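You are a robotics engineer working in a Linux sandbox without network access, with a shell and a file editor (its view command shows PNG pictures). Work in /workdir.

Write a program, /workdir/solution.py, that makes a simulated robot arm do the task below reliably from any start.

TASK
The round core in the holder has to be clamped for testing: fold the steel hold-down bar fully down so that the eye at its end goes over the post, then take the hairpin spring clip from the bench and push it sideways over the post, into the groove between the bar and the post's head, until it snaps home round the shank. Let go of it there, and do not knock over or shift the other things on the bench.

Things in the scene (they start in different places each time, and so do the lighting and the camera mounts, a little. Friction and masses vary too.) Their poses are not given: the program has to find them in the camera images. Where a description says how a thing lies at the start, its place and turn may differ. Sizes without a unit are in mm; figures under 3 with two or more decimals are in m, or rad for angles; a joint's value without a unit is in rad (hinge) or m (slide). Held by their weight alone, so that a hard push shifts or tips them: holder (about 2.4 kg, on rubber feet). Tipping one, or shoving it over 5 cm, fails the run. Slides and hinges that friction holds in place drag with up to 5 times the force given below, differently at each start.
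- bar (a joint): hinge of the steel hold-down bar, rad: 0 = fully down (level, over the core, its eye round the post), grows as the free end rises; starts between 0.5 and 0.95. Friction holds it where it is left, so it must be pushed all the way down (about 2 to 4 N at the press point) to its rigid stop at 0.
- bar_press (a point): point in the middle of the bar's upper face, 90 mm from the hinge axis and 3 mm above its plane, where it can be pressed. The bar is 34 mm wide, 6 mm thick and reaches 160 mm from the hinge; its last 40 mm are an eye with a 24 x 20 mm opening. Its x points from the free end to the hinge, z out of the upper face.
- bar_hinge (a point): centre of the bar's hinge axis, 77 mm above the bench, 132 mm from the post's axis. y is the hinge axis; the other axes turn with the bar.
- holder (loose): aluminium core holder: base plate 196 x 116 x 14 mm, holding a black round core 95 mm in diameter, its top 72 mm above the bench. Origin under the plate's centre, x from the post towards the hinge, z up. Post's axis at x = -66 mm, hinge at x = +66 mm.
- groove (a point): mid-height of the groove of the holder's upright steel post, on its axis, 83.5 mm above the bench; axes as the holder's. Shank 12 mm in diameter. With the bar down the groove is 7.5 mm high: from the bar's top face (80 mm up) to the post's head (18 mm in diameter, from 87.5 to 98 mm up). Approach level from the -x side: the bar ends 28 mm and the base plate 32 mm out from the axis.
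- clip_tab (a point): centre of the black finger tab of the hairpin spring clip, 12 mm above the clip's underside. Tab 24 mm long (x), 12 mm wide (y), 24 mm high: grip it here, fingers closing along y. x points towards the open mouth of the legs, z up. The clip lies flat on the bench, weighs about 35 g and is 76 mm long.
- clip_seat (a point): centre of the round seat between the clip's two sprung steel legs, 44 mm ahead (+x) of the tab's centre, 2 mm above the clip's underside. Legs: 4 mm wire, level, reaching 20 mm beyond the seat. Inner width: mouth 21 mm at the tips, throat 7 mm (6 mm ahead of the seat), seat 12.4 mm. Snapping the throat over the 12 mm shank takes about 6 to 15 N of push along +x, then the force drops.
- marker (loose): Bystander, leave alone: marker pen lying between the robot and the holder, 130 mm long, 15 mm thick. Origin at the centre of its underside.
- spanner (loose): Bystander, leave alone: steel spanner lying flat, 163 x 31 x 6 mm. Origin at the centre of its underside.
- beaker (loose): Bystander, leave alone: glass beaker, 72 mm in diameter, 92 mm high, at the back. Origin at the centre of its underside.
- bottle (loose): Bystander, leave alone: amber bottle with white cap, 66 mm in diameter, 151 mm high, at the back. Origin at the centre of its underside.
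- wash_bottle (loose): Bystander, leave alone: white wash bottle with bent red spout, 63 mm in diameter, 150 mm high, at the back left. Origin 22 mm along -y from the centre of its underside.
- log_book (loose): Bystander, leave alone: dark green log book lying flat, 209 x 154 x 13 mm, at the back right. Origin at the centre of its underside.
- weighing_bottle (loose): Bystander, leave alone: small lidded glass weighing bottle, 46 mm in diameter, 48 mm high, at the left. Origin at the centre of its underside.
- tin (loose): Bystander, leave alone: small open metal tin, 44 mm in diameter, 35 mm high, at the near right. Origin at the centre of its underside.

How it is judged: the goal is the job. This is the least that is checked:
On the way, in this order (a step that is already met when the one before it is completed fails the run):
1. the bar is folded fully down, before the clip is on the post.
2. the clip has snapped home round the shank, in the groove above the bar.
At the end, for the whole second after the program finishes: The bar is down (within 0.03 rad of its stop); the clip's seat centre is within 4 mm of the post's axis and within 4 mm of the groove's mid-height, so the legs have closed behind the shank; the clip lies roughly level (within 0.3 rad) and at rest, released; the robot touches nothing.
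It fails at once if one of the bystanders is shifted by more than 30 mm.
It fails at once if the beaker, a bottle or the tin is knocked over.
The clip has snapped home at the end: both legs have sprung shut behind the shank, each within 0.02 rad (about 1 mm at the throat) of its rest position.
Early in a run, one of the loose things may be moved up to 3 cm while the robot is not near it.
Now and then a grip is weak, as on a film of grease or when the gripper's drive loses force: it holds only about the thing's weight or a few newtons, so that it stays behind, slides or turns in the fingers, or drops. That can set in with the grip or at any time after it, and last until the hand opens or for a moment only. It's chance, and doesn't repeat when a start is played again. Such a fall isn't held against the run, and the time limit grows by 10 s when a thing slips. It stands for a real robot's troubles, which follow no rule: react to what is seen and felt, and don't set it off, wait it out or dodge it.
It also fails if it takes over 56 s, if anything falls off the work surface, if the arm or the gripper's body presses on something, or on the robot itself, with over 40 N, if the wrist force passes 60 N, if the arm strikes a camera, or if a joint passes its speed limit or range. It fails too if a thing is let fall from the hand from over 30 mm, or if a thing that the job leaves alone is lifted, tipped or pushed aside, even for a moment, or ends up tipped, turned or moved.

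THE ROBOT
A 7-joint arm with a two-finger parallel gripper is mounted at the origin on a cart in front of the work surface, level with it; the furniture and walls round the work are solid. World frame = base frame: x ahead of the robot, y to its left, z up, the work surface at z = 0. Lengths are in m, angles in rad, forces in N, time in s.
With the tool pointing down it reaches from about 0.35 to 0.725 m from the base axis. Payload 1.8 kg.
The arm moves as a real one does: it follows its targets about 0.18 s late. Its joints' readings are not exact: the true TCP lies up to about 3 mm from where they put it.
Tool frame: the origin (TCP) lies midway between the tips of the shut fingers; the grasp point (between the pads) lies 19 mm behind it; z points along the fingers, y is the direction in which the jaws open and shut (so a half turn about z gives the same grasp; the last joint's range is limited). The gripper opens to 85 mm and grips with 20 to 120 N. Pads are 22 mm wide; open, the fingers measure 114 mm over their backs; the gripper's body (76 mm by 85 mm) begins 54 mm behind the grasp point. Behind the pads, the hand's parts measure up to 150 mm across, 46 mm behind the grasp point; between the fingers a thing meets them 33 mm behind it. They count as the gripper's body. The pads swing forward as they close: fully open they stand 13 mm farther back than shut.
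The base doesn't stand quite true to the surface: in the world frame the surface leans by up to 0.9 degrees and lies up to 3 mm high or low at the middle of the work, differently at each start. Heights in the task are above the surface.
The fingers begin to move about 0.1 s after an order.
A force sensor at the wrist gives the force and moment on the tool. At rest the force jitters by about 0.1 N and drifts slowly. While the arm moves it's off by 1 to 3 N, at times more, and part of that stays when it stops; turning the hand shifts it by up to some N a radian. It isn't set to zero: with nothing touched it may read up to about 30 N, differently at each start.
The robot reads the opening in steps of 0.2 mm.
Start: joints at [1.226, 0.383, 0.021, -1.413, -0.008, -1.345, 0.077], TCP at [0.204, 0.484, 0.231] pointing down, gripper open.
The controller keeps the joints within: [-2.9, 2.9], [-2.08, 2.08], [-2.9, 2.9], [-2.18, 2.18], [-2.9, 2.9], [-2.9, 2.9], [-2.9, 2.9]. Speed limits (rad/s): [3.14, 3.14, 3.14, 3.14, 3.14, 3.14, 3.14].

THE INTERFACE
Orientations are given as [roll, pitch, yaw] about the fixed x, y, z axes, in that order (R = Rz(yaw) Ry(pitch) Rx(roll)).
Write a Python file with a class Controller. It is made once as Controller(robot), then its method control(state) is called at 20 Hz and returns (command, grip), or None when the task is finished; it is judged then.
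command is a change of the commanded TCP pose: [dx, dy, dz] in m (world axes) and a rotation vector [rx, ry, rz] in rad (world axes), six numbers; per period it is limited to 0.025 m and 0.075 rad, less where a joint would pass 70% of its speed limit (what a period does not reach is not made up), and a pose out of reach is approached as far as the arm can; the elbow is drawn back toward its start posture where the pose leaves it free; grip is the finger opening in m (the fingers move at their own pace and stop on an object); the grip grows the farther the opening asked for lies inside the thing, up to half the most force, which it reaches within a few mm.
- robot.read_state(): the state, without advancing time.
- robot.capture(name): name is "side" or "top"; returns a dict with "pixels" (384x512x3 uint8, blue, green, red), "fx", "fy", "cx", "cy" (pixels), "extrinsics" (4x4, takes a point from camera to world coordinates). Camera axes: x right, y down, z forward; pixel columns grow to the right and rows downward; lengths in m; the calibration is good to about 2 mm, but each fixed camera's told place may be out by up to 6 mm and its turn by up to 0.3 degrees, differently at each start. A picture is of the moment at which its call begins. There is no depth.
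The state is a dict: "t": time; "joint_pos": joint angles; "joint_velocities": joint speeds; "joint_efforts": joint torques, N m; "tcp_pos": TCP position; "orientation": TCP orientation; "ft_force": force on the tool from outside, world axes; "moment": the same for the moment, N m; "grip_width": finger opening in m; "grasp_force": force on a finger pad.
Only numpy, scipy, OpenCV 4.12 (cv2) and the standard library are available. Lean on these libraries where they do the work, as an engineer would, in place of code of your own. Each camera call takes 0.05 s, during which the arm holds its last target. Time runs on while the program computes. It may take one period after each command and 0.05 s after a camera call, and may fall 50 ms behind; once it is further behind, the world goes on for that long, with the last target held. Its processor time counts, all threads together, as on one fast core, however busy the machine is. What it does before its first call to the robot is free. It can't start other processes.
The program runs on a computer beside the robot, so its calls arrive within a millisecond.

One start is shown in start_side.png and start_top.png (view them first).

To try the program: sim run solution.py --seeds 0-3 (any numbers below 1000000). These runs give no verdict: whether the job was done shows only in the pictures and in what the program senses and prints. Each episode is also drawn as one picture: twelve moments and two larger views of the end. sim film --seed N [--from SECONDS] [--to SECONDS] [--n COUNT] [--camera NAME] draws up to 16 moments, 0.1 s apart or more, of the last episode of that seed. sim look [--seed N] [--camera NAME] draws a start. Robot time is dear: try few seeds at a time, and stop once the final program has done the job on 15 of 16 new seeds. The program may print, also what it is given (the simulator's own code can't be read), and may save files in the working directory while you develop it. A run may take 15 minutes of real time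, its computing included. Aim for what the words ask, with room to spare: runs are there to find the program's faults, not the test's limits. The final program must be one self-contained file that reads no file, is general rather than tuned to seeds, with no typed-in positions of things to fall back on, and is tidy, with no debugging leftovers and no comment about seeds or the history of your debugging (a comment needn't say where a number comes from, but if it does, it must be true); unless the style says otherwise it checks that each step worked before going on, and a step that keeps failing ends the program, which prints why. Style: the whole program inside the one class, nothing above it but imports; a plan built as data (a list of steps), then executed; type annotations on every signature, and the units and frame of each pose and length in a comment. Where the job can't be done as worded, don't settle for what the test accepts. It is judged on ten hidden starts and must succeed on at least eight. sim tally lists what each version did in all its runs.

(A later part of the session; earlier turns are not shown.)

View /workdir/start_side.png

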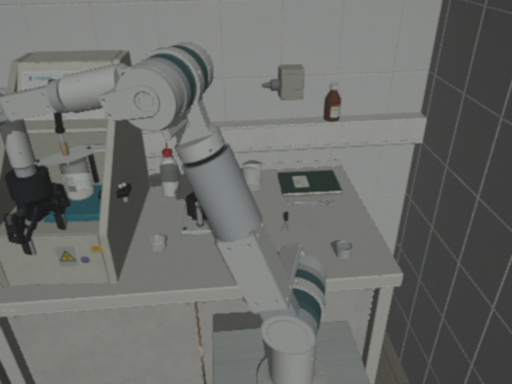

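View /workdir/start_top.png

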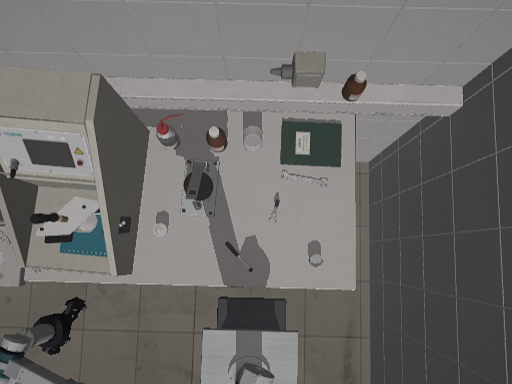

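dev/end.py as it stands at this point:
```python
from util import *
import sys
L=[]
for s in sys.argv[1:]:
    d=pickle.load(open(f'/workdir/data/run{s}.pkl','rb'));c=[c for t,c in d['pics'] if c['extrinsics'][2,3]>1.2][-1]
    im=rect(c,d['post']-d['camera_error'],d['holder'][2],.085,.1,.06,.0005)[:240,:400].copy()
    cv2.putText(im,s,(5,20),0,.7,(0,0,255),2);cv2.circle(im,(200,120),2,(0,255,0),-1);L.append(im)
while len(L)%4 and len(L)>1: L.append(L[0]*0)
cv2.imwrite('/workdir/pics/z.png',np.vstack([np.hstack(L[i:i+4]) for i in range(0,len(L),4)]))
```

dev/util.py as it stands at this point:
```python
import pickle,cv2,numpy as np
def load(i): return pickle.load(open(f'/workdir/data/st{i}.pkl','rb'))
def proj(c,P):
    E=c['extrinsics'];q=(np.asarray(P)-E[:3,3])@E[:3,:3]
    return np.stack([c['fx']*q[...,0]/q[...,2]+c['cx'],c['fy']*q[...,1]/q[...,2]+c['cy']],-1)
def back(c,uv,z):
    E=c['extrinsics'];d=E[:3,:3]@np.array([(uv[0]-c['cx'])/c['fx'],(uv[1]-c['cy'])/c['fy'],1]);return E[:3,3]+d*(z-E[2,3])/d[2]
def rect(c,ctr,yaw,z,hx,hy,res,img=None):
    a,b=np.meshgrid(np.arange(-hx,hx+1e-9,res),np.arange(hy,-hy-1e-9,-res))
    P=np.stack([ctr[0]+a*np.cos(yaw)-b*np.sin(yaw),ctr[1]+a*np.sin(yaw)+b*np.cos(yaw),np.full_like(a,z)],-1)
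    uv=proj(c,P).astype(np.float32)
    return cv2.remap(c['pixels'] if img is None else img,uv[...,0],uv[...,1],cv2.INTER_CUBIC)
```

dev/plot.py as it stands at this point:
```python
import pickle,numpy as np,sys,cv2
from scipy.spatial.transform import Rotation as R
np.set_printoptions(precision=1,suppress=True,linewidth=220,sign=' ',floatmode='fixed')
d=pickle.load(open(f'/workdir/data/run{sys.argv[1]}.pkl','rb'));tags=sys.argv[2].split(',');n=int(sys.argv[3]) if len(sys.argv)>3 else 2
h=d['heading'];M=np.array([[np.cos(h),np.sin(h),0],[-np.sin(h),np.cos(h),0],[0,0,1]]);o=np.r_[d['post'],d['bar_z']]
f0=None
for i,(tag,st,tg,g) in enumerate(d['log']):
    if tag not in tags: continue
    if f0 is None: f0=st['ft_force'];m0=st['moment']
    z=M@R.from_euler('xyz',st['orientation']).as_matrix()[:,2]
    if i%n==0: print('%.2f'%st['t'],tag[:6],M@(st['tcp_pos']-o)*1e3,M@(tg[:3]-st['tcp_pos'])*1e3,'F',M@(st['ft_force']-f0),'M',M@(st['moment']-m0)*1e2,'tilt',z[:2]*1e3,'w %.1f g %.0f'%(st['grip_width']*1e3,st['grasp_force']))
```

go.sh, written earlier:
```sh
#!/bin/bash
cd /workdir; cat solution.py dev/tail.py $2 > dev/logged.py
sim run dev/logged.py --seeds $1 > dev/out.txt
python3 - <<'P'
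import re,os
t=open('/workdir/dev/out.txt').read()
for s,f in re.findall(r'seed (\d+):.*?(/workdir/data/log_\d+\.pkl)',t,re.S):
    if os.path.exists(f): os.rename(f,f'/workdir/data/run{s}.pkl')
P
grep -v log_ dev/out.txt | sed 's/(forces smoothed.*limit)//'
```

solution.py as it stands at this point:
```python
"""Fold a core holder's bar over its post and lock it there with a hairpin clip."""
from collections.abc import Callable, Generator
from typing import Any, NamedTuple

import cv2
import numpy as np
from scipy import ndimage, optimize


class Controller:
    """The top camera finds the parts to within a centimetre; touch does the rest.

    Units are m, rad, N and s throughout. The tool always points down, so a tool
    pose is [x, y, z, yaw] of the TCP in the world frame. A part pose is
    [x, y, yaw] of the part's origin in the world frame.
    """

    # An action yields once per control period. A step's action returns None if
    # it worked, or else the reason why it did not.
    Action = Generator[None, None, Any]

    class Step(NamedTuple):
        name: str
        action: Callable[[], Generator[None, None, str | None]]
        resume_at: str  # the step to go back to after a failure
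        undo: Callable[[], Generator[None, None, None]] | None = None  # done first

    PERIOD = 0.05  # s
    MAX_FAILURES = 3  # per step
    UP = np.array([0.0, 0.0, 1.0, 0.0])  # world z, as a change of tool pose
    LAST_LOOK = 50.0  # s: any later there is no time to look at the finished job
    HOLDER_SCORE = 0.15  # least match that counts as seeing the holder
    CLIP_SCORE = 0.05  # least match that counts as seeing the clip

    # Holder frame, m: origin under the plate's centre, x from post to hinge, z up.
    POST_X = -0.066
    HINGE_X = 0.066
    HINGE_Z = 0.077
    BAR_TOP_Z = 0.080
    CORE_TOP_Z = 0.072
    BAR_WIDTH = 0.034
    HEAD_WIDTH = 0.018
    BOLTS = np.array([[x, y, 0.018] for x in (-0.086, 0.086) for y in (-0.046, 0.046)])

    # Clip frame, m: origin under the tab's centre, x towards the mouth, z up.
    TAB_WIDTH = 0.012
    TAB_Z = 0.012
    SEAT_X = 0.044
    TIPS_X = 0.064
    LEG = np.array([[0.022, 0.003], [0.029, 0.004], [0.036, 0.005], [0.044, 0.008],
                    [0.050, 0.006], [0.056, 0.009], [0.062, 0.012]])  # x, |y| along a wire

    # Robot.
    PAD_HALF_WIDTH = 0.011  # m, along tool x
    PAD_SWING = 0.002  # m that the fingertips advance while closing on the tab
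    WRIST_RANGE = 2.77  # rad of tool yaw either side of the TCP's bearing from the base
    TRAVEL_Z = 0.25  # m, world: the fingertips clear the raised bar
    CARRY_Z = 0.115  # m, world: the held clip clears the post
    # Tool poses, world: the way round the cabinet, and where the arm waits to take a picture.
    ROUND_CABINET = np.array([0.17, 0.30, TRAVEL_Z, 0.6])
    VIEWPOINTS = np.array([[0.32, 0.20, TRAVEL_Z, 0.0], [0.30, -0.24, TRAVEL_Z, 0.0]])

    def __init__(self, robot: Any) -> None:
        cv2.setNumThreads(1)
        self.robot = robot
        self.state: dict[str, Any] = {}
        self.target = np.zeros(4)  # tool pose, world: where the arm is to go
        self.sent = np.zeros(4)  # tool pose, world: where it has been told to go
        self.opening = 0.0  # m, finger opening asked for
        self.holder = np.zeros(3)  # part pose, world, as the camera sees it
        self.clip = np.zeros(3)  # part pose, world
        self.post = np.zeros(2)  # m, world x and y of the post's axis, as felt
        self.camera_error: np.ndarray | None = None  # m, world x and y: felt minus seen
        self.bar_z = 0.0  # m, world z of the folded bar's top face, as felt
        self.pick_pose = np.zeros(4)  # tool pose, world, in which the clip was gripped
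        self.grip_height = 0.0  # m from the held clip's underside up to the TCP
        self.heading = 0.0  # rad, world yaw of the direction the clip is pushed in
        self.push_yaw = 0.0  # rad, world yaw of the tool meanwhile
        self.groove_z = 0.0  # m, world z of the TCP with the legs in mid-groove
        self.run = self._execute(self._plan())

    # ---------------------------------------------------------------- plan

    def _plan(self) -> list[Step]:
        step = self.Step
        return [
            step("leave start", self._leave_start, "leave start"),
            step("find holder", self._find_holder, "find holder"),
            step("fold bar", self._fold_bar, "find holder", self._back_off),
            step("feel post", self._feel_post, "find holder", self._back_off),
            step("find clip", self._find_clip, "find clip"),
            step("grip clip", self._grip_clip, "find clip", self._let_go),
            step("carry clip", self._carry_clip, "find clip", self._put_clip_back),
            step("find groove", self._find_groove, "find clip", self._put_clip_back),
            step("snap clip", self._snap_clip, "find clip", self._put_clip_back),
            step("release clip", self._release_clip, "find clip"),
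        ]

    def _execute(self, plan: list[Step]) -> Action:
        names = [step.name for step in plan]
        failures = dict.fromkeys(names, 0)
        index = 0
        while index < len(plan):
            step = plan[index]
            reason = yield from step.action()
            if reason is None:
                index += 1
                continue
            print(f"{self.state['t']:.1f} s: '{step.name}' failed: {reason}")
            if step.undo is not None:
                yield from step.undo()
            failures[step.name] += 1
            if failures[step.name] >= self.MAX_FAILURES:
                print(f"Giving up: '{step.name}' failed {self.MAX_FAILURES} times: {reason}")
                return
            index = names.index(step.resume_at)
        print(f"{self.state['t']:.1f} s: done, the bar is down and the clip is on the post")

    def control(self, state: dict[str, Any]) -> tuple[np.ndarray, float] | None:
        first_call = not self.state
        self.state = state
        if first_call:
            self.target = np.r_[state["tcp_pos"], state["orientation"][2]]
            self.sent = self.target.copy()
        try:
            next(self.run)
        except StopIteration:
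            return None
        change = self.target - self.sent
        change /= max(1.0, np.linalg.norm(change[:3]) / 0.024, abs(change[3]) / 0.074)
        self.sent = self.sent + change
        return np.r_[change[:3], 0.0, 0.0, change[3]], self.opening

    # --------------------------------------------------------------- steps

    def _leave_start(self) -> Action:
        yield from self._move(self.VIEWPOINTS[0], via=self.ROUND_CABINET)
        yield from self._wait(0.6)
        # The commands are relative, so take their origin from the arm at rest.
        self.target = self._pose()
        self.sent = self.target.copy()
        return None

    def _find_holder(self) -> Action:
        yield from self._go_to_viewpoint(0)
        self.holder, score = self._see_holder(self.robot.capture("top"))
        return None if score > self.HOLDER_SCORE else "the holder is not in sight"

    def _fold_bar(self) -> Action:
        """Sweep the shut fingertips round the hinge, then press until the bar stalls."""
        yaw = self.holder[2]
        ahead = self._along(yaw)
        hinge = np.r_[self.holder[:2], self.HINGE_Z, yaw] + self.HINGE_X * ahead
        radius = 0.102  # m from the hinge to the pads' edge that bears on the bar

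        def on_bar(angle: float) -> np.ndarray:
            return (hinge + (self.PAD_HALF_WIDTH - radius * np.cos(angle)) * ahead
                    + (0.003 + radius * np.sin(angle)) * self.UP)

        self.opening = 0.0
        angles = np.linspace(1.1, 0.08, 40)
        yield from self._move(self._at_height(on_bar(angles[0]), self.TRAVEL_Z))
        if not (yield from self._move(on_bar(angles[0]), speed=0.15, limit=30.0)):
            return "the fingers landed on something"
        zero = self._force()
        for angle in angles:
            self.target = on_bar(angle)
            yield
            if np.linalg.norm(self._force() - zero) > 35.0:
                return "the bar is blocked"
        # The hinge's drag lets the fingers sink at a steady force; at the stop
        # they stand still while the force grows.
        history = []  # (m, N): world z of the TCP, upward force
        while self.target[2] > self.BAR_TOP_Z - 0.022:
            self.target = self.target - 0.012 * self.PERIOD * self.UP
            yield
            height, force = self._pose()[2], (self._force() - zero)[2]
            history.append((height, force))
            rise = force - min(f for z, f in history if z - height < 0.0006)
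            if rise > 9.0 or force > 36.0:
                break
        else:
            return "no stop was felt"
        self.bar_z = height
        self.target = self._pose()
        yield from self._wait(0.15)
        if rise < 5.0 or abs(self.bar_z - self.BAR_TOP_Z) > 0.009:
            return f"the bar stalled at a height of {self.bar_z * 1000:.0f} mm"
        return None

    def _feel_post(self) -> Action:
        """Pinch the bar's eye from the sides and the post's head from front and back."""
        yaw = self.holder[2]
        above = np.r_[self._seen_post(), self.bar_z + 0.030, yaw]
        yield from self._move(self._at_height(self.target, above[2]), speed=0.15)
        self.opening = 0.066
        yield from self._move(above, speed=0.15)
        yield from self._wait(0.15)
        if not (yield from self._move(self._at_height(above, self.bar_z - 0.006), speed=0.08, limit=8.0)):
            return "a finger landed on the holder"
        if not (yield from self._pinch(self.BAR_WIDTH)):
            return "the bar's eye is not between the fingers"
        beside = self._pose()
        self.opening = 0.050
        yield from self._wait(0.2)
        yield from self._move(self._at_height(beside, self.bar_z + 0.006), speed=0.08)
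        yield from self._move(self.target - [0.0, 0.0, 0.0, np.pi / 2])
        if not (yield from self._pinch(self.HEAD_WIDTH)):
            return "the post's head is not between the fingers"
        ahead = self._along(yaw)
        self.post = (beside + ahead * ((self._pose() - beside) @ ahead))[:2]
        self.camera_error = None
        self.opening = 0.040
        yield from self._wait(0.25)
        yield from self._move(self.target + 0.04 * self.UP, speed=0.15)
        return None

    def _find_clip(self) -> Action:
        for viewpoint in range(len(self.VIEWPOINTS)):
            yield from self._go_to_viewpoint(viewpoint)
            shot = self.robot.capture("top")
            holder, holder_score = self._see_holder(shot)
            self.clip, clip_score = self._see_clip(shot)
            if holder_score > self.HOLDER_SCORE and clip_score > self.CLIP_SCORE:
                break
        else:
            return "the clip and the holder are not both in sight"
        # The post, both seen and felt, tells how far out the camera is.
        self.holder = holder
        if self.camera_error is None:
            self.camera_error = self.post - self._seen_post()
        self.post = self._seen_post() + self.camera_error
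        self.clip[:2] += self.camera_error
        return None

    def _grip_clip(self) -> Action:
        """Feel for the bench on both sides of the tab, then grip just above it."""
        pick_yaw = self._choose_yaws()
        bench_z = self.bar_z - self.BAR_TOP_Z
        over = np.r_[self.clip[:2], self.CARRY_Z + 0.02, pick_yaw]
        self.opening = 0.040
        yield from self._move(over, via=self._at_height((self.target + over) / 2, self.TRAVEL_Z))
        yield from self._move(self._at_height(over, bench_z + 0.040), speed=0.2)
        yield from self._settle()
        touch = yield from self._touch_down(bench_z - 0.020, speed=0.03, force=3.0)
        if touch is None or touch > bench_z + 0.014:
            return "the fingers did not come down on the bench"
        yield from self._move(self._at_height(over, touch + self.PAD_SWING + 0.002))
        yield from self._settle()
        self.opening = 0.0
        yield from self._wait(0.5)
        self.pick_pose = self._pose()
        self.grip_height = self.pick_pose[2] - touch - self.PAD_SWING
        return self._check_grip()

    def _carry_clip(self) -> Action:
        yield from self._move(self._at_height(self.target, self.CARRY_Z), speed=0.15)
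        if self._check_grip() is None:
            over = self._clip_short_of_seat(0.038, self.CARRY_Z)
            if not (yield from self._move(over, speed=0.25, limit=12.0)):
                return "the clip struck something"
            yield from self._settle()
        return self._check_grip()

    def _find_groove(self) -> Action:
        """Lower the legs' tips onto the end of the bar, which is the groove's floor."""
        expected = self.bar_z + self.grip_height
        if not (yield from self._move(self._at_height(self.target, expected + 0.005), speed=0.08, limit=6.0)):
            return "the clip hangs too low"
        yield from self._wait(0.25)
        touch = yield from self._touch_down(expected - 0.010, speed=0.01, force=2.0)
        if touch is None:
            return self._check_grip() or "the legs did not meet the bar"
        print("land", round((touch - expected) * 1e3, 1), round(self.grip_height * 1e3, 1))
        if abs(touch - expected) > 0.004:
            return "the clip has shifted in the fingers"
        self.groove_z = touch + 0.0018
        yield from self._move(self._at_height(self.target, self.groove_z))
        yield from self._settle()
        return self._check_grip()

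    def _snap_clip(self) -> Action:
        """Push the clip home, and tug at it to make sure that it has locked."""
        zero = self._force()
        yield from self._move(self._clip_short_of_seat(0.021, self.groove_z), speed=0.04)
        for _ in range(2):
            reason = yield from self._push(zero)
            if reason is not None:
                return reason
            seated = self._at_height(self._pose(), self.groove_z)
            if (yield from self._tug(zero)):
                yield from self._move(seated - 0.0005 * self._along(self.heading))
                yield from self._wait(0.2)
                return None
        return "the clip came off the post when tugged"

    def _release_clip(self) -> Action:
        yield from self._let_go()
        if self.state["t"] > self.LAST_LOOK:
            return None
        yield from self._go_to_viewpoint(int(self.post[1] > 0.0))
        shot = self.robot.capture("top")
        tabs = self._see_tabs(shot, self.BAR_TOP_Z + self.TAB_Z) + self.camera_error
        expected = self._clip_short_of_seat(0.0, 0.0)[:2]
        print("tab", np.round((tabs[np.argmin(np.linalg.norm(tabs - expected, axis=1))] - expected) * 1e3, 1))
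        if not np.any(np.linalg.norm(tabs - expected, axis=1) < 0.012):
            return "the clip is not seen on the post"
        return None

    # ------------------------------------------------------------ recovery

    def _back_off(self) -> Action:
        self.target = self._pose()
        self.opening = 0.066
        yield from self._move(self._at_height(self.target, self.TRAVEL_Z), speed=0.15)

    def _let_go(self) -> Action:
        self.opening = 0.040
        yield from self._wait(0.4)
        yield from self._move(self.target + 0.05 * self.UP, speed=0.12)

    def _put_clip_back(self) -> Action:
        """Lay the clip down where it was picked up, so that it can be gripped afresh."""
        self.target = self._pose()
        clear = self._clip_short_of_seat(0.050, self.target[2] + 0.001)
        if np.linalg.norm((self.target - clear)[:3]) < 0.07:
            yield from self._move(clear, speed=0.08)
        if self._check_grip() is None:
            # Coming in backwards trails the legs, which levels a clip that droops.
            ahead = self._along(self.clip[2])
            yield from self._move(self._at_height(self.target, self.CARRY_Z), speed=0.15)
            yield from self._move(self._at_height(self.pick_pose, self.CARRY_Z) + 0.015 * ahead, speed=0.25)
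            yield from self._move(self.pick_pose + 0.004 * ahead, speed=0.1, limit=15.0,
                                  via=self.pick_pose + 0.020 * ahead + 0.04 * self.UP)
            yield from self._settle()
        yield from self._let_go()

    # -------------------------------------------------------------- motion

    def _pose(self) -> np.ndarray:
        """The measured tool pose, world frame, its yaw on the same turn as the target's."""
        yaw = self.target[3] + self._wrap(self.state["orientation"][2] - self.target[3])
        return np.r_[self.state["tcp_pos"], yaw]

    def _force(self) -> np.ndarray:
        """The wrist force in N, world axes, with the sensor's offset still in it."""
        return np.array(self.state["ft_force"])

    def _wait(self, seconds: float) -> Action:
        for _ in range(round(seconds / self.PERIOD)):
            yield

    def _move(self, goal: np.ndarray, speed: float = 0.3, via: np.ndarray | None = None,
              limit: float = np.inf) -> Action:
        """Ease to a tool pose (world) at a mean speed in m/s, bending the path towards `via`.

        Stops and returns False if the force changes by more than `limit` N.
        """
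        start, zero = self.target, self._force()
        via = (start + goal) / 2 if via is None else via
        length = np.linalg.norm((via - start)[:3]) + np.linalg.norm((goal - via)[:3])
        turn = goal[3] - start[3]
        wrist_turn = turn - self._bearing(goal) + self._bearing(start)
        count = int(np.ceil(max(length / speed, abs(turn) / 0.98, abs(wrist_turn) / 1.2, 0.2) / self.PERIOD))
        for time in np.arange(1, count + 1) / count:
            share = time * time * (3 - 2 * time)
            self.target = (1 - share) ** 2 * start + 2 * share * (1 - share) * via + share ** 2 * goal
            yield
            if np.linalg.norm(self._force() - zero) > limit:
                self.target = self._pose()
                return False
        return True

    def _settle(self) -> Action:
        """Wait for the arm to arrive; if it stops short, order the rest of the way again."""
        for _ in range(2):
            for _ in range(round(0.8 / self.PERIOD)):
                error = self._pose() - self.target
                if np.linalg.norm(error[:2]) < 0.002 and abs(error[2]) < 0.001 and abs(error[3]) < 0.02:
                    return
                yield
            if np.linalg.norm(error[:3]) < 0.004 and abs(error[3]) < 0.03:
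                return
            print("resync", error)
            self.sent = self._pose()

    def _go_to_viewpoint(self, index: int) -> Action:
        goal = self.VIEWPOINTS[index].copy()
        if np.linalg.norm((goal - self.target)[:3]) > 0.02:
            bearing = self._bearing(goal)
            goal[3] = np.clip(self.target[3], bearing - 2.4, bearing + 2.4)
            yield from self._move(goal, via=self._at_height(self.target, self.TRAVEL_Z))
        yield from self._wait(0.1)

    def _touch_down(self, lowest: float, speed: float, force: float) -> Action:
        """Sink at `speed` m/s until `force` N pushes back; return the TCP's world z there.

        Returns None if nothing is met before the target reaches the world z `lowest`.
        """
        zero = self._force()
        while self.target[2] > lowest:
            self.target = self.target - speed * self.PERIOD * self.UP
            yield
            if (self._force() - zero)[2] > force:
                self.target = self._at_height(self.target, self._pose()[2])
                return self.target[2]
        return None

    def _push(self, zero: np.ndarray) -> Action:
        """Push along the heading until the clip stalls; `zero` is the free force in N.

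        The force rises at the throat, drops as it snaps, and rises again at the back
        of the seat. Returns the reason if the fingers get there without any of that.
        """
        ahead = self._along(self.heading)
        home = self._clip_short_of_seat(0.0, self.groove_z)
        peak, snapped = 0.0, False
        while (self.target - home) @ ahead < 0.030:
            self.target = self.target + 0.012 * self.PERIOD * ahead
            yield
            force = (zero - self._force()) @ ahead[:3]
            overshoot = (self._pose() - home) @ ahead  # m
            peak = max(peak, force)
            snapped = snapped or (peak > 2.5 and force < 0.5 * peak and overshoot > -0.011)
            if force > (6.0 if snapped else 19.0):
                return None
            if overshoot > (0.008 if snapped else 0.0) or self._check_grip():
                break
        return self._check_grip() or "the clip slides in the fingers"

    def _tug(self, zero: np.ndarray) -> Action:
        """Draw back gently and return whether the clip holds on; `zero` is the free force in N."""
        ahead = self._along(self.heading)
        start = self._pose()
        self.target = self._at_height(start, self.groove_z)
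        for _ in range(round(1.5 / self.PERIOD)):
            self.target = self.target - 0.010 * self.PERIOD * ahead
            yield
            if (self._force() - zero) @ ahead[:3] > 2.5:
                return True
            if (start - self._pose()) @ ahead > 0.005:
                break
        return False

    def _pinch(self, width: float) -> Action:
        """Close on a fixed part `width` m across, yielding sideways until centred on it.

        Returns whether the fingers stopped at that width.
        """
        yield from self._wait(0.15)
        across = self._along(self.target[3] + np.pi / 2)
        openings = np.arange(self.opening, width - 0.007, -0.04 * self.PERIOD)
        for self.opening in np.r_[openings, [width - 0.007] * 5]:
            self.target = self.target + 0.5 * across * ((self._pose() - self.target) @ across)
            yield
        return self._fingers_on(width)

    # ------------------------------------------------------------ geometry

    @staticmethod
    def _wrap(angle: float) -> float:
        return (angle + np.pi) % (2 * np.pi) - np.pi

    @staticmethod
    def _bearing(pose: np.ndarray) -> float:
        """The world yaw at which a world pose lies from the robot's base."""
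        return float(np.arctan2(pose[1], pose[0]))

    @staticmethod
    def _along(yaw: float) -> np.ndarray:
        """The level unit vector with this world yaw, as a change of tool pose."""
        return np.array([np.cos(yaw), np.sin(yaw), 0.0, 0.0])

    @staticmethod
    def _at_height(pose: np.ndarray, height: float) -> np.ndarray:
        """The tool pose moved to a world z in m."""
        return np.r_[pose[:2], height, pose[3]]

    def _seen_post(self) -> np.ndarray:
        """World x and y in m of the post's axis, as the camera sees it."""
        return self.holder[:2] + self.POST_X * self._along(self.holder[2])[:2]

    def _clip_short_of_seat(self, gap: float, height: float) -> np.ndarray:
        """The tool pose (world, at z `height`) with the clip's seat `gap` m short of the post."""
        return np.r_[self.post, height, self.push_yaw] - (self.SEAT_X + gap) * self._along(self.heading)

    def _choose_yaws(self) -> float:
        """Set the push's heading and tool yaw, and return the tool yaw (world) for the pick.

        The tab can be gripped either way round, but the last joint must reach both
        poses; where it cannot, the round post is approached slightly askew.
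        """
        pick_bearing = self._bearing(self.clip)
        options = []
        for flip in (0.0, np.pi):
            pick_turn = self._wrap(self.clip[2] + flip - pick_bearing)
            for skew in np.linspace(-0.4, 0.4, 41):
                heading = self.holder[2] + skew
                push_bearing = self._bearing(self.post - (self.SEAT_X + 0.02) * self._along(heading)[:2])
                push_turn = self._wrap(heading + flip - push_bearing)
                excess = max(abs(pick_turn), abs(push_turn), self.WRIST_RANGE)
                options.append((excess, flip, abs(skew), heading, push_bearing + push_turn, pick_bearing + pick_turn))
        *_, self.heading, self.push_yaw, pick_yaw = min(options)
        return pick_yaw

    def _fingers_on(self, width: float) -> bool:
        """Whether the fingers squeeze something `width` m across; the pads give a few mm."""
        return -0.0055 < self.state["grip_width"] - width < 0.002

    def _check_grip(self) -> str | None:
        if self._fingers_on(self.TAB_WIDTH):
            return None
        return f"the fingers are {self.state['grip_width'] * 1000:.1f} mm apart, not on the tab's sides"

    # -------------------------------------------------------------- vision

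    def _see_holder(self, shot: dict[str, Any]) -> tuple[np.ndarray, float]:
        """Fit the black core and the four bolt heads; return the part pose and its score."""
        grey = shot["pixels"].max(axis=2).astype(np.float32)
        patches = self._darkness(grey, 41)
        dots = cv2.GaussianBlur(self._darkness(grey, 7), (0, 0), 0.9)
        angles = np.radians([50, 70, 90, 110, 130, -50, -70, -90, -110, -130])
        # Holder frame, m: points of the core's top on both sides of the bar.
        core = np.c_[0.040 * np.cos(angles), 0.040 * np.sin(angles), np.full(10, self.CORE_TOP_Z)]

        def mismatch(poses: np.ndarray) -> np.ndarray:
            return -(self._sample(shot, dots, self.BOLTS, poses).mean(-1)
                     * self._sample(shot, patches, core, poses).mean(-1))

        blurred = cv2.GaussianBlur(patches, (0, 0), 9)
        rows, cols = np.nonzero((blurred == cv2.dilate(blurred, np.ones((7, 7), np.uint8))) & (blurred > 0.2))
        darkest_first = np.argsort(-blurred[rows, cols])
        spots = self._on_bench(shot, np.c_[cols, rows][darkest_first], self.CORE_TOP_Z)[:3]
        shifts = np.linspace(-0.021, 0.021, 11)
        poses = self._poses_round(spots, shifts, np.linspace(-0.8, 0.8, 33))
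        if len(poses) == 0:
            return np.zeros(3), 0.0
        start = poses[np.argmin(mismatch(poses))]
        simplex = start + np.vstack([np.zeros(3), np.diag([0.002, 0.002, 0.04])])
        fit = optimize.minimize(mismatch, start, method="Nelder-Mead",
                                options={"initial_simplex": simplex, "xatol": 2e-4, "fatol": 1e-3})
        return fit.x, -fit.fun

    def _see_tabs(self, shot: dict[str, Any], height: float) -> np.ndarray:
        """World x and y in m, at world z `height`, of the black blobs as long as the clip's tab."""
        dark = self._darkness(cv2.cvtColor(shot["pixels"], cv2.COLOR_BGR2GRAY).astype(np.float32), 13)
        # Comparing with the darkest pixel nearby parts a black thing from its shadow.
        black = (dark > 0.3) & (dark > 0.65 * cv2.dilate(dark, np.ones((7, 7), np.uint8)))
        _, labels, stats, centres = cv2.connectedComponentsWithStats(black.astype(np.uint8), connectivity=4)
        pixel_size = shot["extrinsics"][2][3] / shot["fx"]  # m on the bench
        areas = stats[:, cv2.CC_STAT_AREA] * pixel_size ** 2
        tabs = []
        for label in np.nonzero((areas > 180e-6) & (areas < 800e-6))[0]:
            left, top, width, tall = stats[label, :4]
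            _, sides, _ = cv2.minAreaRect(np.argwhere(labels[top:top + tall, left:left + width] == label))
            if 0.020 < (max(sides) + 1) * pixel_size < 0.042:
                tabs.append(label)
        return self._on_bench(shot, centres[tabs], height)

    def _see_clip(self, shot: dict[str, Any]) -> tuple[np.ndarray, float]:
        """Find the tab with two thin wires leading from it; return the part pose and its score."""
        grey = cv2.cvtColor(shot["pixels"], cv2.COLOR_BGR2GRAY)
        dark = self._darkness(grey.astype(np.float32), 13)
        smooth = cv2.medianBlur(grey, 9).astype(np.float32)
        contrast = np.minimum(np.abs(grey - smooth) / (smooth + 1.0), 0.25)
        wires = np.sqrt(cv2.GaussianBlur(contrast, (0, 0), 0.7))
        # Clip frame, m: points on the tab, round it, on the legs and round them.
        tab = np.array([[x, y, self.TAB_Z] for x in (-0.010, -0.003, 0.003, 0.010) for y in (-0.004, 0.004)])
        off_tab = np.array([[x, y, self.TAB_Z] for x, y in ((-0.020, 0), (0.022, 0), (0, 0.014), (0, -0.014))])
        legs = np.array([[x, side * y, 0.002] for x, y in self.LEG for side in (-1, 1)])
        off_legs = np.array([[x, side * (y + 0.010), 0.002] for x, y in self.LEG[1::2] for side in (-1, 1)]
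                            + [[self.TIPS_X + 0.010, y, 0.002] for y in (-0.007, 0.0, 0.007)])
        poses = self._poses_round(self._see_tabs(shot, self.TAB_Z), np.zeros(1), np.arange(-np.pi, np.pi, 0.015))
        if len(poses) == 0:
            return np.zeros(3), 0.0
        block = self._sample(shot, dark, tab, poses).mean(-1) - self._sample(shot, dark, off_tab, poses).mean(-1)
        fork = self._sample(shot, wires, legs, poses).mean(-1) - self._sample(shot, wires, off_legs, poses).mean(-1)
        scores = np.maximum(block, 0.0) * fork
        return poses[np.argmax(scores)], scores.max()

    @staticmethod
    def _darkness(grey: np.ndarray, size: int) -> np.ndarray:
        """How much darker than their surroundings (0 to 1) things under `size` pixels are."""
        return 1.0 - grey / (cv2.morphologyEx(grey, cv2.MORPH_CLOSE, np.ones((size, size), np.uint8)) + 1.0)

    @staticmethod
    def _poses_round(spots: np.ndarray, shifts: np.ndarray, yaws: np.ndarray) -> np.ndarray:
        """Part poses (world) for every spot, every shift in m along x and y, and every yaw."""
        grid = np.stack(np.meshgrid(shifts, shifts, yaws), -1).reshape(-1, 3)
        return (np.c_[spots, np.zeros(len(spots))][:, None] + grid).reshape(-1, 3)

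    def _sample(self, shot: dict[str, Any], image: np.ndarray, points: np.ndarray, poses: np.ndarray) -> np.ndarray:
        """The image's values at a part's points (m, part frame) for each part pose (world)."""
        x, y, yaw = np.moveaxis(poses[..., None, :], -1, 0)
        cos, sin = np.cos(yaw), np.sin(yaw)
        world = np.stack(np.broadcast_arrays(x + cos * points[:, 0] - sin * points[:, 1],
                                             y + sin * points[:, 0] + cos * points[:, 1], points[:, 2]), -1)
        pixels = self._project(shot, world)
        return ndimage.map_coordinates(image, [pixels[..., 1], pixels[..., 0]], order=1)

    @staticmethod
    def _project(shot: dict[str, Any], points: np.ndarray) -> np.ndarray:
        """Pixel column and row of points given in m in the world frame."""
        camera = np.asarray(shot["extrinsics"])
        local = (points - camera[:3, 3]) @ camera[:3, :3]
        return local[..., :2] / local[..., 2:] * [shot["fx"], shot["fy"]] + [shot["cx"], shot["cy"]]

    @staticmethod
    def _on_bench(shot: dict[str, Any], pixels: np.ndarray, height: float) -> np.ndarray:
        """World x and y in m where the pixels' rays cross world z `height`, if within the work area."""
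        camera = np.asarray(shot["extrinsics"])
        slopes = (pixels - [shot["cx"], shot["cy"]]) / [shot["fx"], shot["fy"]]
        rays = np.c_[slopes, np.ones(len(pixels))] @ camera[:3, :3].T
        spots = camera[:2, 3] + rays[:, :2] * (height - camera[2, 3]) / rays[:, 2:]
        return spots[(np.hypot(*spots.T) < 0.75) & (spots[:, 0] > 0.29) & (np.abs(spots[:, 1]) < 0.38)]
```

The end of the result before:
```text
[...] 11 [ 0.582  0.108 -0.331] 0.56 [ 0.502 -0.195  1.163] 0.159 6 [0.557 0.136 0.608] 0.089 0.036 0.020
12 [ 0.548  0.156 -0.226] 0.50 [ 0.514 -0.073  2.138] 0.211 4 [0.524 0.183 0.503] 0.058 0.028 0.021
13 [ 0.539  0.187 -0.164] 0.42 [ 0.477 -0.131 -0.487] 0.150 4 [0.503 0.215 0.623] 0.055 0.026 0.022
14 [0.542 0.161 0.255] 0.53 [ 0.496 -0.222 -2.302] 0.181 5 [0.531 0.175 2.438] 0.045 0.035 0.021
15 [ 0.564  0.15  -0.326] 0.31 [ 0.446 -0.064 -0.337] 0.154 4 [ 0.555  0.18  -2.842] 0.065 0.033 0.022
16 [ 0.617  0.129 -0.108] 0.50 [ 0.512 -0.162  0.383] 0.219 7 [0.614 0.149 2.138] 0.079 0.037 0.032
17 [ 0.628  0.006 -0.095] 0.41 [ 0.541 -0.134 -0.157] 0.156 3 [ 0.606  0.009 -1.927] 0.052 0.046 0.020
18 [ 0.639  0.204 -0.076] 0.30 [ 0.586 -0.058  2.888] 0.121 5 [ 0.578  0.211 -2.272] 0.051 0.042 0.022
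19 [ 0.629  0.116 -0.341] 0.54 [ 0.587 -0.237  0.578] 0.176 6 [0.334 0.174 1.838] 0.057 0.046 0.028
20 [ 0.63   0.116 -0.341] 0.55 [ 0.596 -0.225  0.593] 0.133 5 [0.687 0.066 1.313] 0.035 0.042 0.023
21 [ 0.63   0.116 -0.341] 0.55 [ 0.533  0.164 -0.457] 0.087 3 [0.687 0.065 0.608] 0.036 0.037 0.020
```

```bash
cd /workdir; python3 - <<'E'
s=open('solution.py').read()
s=s.replace("self._see_clip(shot)","self._see_clip(shot, holder)")
s=s.replace('''    def _see_clip(self, shot: dict[str, Any]) -> tuple[np.ndarray, float]:
        """Find the tab with two thin wires leading from it; return the part pose and its score."""''','''    def _see_clip(self, shot: dict[str, Any], holder: np.ndarray) -> tuple[np.ndarray, float]:
        """Find a tab with two wires, off the holder (part pose); return its part pose and score."""''')
s=s.replace('''        poses = self._poses_round(self._see_tabs(shot, self.TAB_Z), np.zeros(1)''','''        spots = self._see_tabs(shot, self.TAB_Z)
        axes = np.c_[self._along(holder[2])[:2], self._along(holder[2] + np.pi / 2)[:2]]
        spots = spots[np.any(np.abs((spots - holder[:2]) @ axes) > self.PLATE_HALF_SIZE, axis=1)]
        poses = self._poses_round(spots, np.zeros(1)''')
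s=s.replace("    BOLTS =","    PLATE_HALF_SIZE = np.array([0.098, 0.058])\n    BOLTS =")
s=s.replace("CLIP_SCORE = 0.05","CLIP_SCORE = 0.075")
open('solution.py','w').write(s)
E
time dev/go.sh 8-11; python3 dev/end.py 8 9 10 11
```

View /workdir/pics/z.png

```text
seed 8: ran (41.1 s)
  peaks : {'wrist_N': 18.56, 'joint_speed': 0.4}
  printed:
    19.9 s: 'grip clip' failed: the fingers are 0.0 mm apart, not on the tab's sides
    29.2 s: 'grip clip' failed: the fingers are 0.0 mm apart, not on the tab's sides
    resync [-0.0004659  -0.00059821 -0.00405039 -0.00372122]
    39.0 s: 'grip clip' failed: the fingers are 0.0 mm apart, not on the tab's sides
    Giving up: 'grip clip' failed 3 times: the fingers are 0.0 mm apart, not on the tab's sides
    leave 1.9 | find 1.9 | fold 6.7 | feel 13.2 | find 14.2 | grip 19.9 | undo 20.7 | find 23.4 | grip 29.2 | undo 30.1 | find 32.8 | grip 39.0 | undo 39.8
    camerr [187.9 -41.6] bar_z 80.4 holder [0.509 0.24  0.194] clip [ 0.673 -0.281 -1.312] skew 0.00 pushyaw 0.19
seed 9: ran (51.66 s, 0.06 s of it while the program computed)
  peaks : {'wrist_N': 24.73, 'joint_speed': 0.42}
  printed:
    land 8.0 2.7
    24.8 s: 'find groove' failed: the clip has shifted in the fingers
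    resync [ 0.00319943 -0.00407333  0.00332217  0.01876131]
    resync [ 0.00237196 -0.00392851  0.00135792  0.01635896]
    resync [-0.00514412  0.00732983 -0.00413628 -0.03550874]
    land 1.3 2.2
    tab [1.1 1.4]
    50.3 s: done, the bar is down and the clip is on the post
    leave 1.9 | find 1.9 | fold 7.4 | feel 13.9 | find 15.2 | grip 20.2 | carry 24.0 | find 24.8 | undo 31.2 | find 33.1 | grip 38.8 | carry 42.4 | find 43.9 | snap 47.7 | release 50.3
    camerr [-4.8  0.3] bar_z 79.2 holder [0.597 0.124 0.185] clip [ 0.535 -0.083 -2.032] skew 0.00 pushyaw 0.19
seed 10: ran (34.5 s)
  peaks : {'wrist_N': 17.48, 'joint_speed': 0.63}
  printed:
    land 0.7 2.4
    tab [ 0.8 -2.6]
    33.1 s: done, the bar is down and the clip is on the post
    leave 1.9 | find 1.9 | fold 6.4 | feel 12.9 | find 14.0 | grip 19.9 | carry 24.6 | find 26.2 | snap 30.3 | release 33.1
    camerr [ 0.5 -2.1] bar_z 83.4 holder [ 0.553  0.168 -0.25 ] clip [ 0.525 -0.3    2.633] skew 0.00 pushyaw 2.89
seed 11: stopped at 48.24 s: the force at the wrist passed 60 N (48.24 s, 0.06 s of it while the program computed)
  peaks : {'wrist_N': 60.02, 'joint_speed': 0.8}
  printed:
    resync [-0.05854574  0.05573134 -0.00252597 -0.23756618]
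    resync [-0.02572885  0.04247198  0.01998238 -0.13291648]
    resync [-0.02686634  0.03463538  0.00454613 -0.07253977]
    resync [-0.02906792  0.03394082 -0.00442728 -0.06546616]
    24.7 s: 'grip clip' failed: the fingers are 0.2 mm apart, not on the tab's sides
    resync [-0.05516034  0.05527292 -0.02370523 -0.01661537]
    resync [-0.03209533  0.04583701 -0.01209413  0.02998632]
    resync [-0.03348629  0.04534966 -0.00451737  0.03626504]
    resync [-0.03359677  0.04514454 -0.00491233  0.03478045]
    36.6 s: 'grip clip' failed: the fingers are 0.4 mm apart, not on the tab's sides
    resync [-0.05864826  0.05926686 -0.03197694  0.04857747]
    resync [-0.03799669  0.05317706 -0.02123236  0.0828277 ]
    resync [-0.0399941   0.0503847  -0.00489446  0.07693466]
    resync [-0.040013    0.05030689 -0.00501934  0.07237486]
seed 8 drawn, picture: /workdir/pics/film_28_8.png
seed 9 drawn, picture: /workdir/pics/film_28_9.png
seed 10 drawn, picture: /workdir/pics/film_28_10.png
seed 11 drawn, picture: /workdir/pics/film_28_11.png
4 run

real	1m56.596s
user	0m0.081s
sys	0m0.025s
Traceback (most recent call last):
  File "/workdir/dev/end.py", line 5, in <module>
    d=pickle.load(open(f'/workdir/data/run{s}.pkl','rb'));c=[c for t,c in d['pics'] if c['extrinsics'][2,3]>1.2][-1]
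                  ~~~~^^^^^^^^^^^^^^^^^^^^^^^^^^^^^^^^^^
FileNotFoundError: [Errno 2] No such file or directory: '/workdir/data/run11.pkl'
```

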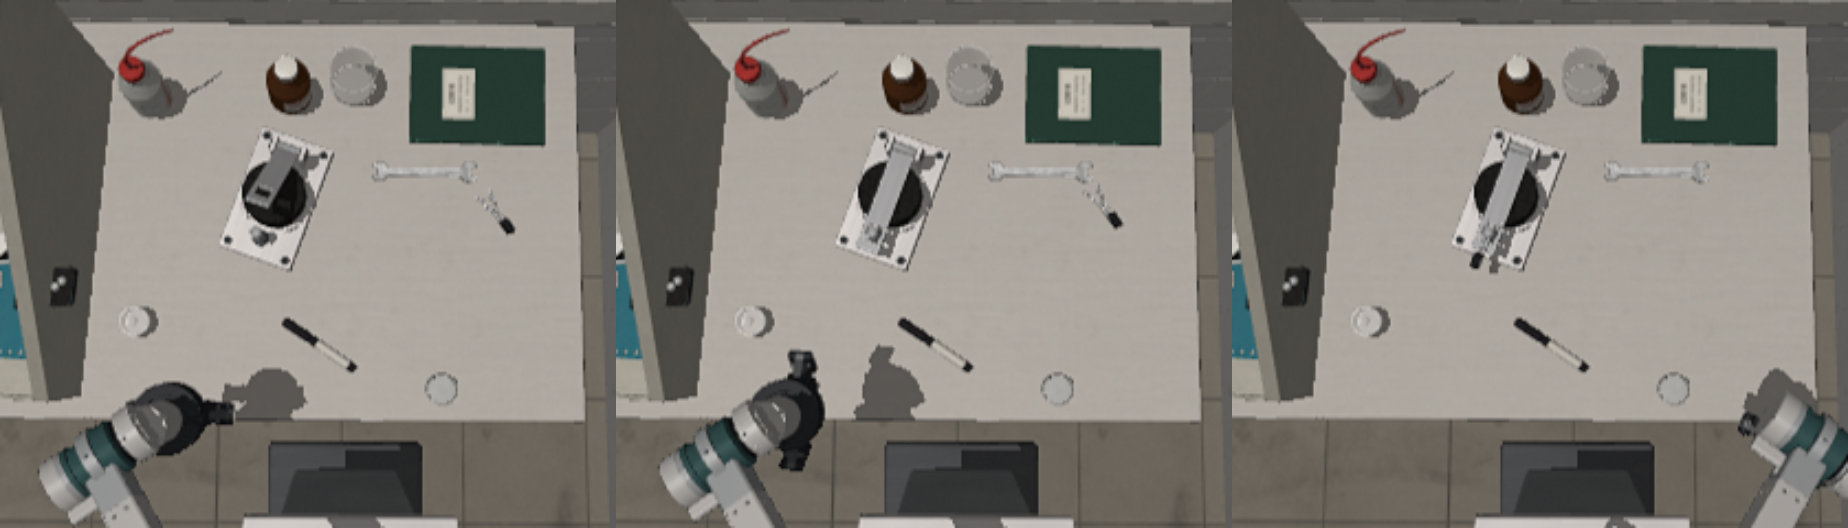

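```bash
cd /workdir; cat > dev/t2.py <<'E'
from util import *
import sys,time; sys.path.insert(0,'/workdir')
from solution import Controller
v=Controller(None);np.set_printoptions(precision=3,suppress=True,linewidth=200)
L=[]
for s in sys.argv[1:]:
  for t,c in pickle.load(open(f'/workdir/data/run{s}.pkl','rb'))['pics']:
    h,hs=v._see_holder(c);p,ps=v._see_clip(c,h);print(s,'%.1f'%t,h,'%.2f'%hs,p,'%.3f'%ps)
    L.append(cv2.resize(c['pixels'][110:330,120:370],None,fx=1.8,fy=1.8))
while len(L)%4: L.append(L[0]*0)
cv2.imwrite('/workdir/pics/z.png',np.vstack([np.hstack(L[i:i+4]) for i in range(0,len(L),4)]))
E
python3 dev/t2.py 8 9;  python3 dev/plot.py 9 "carry clip,find groove" 3 | head -34
```

View /workdir/pics/z.png

```text
8 1.9 [0.51  0.24  0.194] 0.49 [ 0.468 -0.245 -1.327] 0.176
8 14.2 [ 0.32   0.252 -0.322] 0.32 [ 0.485 -0.24  -1.312] 0.166
8 23.4 [0.509 0.24  0.194] 0.51 [ 0.485 -0.24  -1.312] 0.168
8 32.8 [0.509 0.24  0.194] 0.51 [ 0.485 -0.24  -1.312] 0.170
9 1.9 [0.596 0.124 0.185] 0.51 [ 0.558 -0.1   -2.092] 0.209
9 15.2 [0.597 0.124 0.185] 0.51 [ 0.544 -0.08  -2.107] 0.181
9 33.1 [0.597 0.124 0.185] 0.51 [ 0.54  -0.083 -2.032] 0.187
9 50.3 [0.597 0.124 0.186] 0.51 [ 0.495  0.11  -2.797] 0.104
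20.26 carry  [ -22.3 -191.7  -75.4] [-0.6  0.8  4.7] F [-0.1  0.0 -0.2] M [-0.5 -0.0 -2.5] tilt [ 0.8 -0.2] w 10.7 g 62
20.41 carry  [ -23.4 -191.1  -73.1] [  0.6   0.2  26.0] F [ 0.6  0.9 -1.0] M [-0.2 -1.6 -2.1] tilt [-1.9  1.3] w 10.7 g 62
20.56 carry  [ -26.4 -190.4  -57.8] [ 3.5 -0.6 43.2] F [-0.9  0.4 -1.3] M [ 2.7  2.5 -3.4] tilt [-8.6  3.5] w 10.7 g 62
20.71 carry  [ -25.0 -190.9  -29.3] [ 2.1 -0.0 45.5] F [-0.2  0.4 -1.0] M [ 1.5  0.9 -2.5] tilt [-5.2  2.1] w 10.7 g 62
20.86 carry  [ -24.5 -191.1    1.7] [  1.7   0.1  32.6] F [ 0.0  0.7 -0.3] M [ 1.2 -1.6 -2.2] tilt [-3.9  1.6] w 10.7 g 62
21.01 carry  [ -24.4 -191.2   25.3] [  1.2   1.3  10.5] F [-0.2 -1.0 -0.4] M [ 2.9  0.6 -2.7] tilt [-2.6  1.0] w 10.7 g 62
21.16 carry  [ -24.0 -190.8   34.0] [-0.8  5.9  1.8] F [-0.5 -0.1 -0.4] M [-0.3 -0.0 -3.0] tilt [-1.9  0.7] w 10.7 g 62
21.31 carry  [ -22.4 -188.2   37.2] [-5.1 11.9 -1.4] F [-0.3 -0.7 -0.8] M [-2.0 -1.5 -3.0] tilt [ 2.8 -1.0] w 10.7 g 62
21.46 carry  [ -23.3 -181.3   37.8] [-7.8 16.8 -2.0] F [-0.8 -0.1 -0.3] M [-0.1 -0.3 -0.4] tilt [ 6.1 -1.1] w 10.7 g 62
21.61 carry  [ -26.4 -171.0   38.0] [-9.1 20.8 -2.1] F [-0.6  0.1 -1.3] M [-1.7 -1.3 -2.7] tilt [ 6.1 -1.1] w 10.7 g 62
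21.76 carry  [ -30.4 -157.9   38.0] [-10.1  23.8  -2.2] F [-0.8 -0.1 -0.6] M [-2.5 -2.0  1.5] tilt [ 6.2 -0.8] w 10.7 g 62
21.91 carry  [ -35.1 -142.8   38.1] [-10.8  26.2  -2.3] F [ 0.1 -0.0 -0.1] M [-3.8 -1.6  4.5] tilt [ 6.3 -0.4] w 10.7 g 62
22.06 carry  [ -40.8 -126.9   38.2] [-10.7  28.4  -2.4] F [-0.8 -0.9 -0.1] M [-5.5 -4.8  5.2] tilt [ 5.4 -0.4] w 10.7 g 62
22.21 carry  [ -47.3 -109.2   38.2] [-9.9 28.9 -2.4] F [-1.2 -0.8  0.0] M [-6.3 -6.2  5.0] tilt [ 2.2  0.4] w 11.7 g 12
22.36 carry  [-52.9 -91.0  38.3] [-9.7 28.4 -2.5] F [-0.1 -0.7  0.2] M [-6.4 -6.1  7.3] tilt [ 2.0  0.4] w 10.4 g 65
22.51 carry  [-58.3 -73.1  38.3] [-9.4 27.1 -2.5] F [-0.3  0.1 -0.8] M [-5.9 -8.5  8.4] tilt [ 2.2  0.4] w 10.4 g 65
22.66 carry  [-63.6 -55.9  38.4] [-8.8 24.9 -2.6] F [-0.6 -0.8 -1.3] M [-4.3 -8.8  7.3] tilt [ 2.3  0.4] w 10.4 g 65
22.81 carry  [-68.4 -40.1  38.4] [-7.9 21.8 -2.6] F [-1.2 -0.8 -0.3] M [ -4.8 -11.9   7.4] tilt [ 2.3  0.4] w 10.4 g 65
22.96 carry  [-72.6 -26.4  38.5] [-6.7 17.8 -2.6] F [ 0.8 -0.2 -1.8] M [ -4.2 -12.8   7.5] tilt [ 2.4  0.4] w 10.4 g 65
23.11 carry  [-76.2 -15.2  38.5] [-5.1 12.9 -2.6] F [-0.4 -1.7  0.2] M [ -3.0 -13.6   7.6] tilt [ 2.3 -0.4] w 10.4 g 65
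23.26 carry  [-78.6  -7.2  38.5] [-3.4  7.2 -2.7] F [ 0.2 -1.4 -0.3] M [ -3.1 -14.1   8.1] tilt [ 2.5 -1.8] w 10.4 g 65
23.41 carry  [-79.9  -2.2  38.3] [-2.1  2.2 -2.5] F [ 0.6 -1.1 -0.4] M [ -1.9 -14.7   6.4] tilt [ 2.7 -1.2] w 10.4 g 65
23.56 carry  [-80.9  -1.2  37.9] [-1.1  1.2 -2.1] F [ 0.6 -0.9 -0.2] M [ -4.2 -15.5   7.8] tilt [ 2.4 -1.3] w 10.4 g 65
23.71 carry  [-82.2  -1.5  37.7] [ 0.2  1.5 -1.9] F [ 0.4 -1.0 -0.5] M [ -3.1 -15.7   9.5] tilt [ 1.4 -1.5] w 10.4 g 65
23.86 carry  [-83.7  -1.4  36.5] [ 1.7  1.4 -0.7] F [ 0.1 -1.3 -0.9] M [ -3.6 -11.2   7.3] tilt [-2.0 -1.1] w 10.4 g 65
24.01 find g [-82.8  -1.1  36.4] [ 0.8  1.1 -5.0] F [ 0.7 -1.1 -0.5] M [ -3.8 -15.9   7.8] tilt [-1.2 -0.8] w 10.4 g 65
24.16 find g [-81.6  -0.6  34.3] [ -0.4   0.6 -17.7] F [-0.4 -0.8 -0.3] M [ -3.5 -12.5   8.8] tilt [ 0.7  0.3] w 10.4 g 65
24.31 find g [-77.5   1.1  24.8] [ -4.5  -1.1 -17.1] F [ 0.6 -0.6  0.2] M [ -2.2 -16.3   6.6] tilt [ 9.6  3.0] w 10.4 g 65
24.46 find g [-81.3   1.2  13.0] [-0.7 -1.2 -5.3] F [-0.9 -1.0  0.8] M [ -1.4 -17.7   9.8] tilt [-1.3  1.9] w 10.4 g 65
24.61 find g [-77.8  -0.2  11.3] [-4.2  0.2 -4.1] F [-0.4 -0.5  7.6] M [  4.1 -43.5  11.2] tilt [10.4 -1.3] w 10.4 g 66
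38.91 carry  [ -27.8 -192.6  -75.9] [ 0.4 -0.2 11.4] F [-0.3  0.0 -0.8] M [-0.4 -0.7 -3.1] tilt [-1.1  0.4] w 10.7 g 62
39.06 carry  [ -29.1 -191.9  -69.8] [ 1.7 -0.8 33.1] F [-0.8 -0.2 -1.2] M [ 1.8  1.1 -2.5] tilt [-4.6  2.2] w 10.7 g 62
39.21 carry  [ -28.0 -192.5  -48.2] [ 0.6 -0.3 44.6] F [-0.4  0.6 -1.8] M [ 1.5 -0.2 -1.3] tilt [-2.3  1.1] w 10.7 g 62
39.36 carry  [ -27.5 -192.6  -17.9] [ 0.1 -0.1 42.1] F [-0.1  0.3 -0.6] M [ 0.0 -0.2 -2.3] tilt [-1.1  0.8] w 10.7 g 62
```

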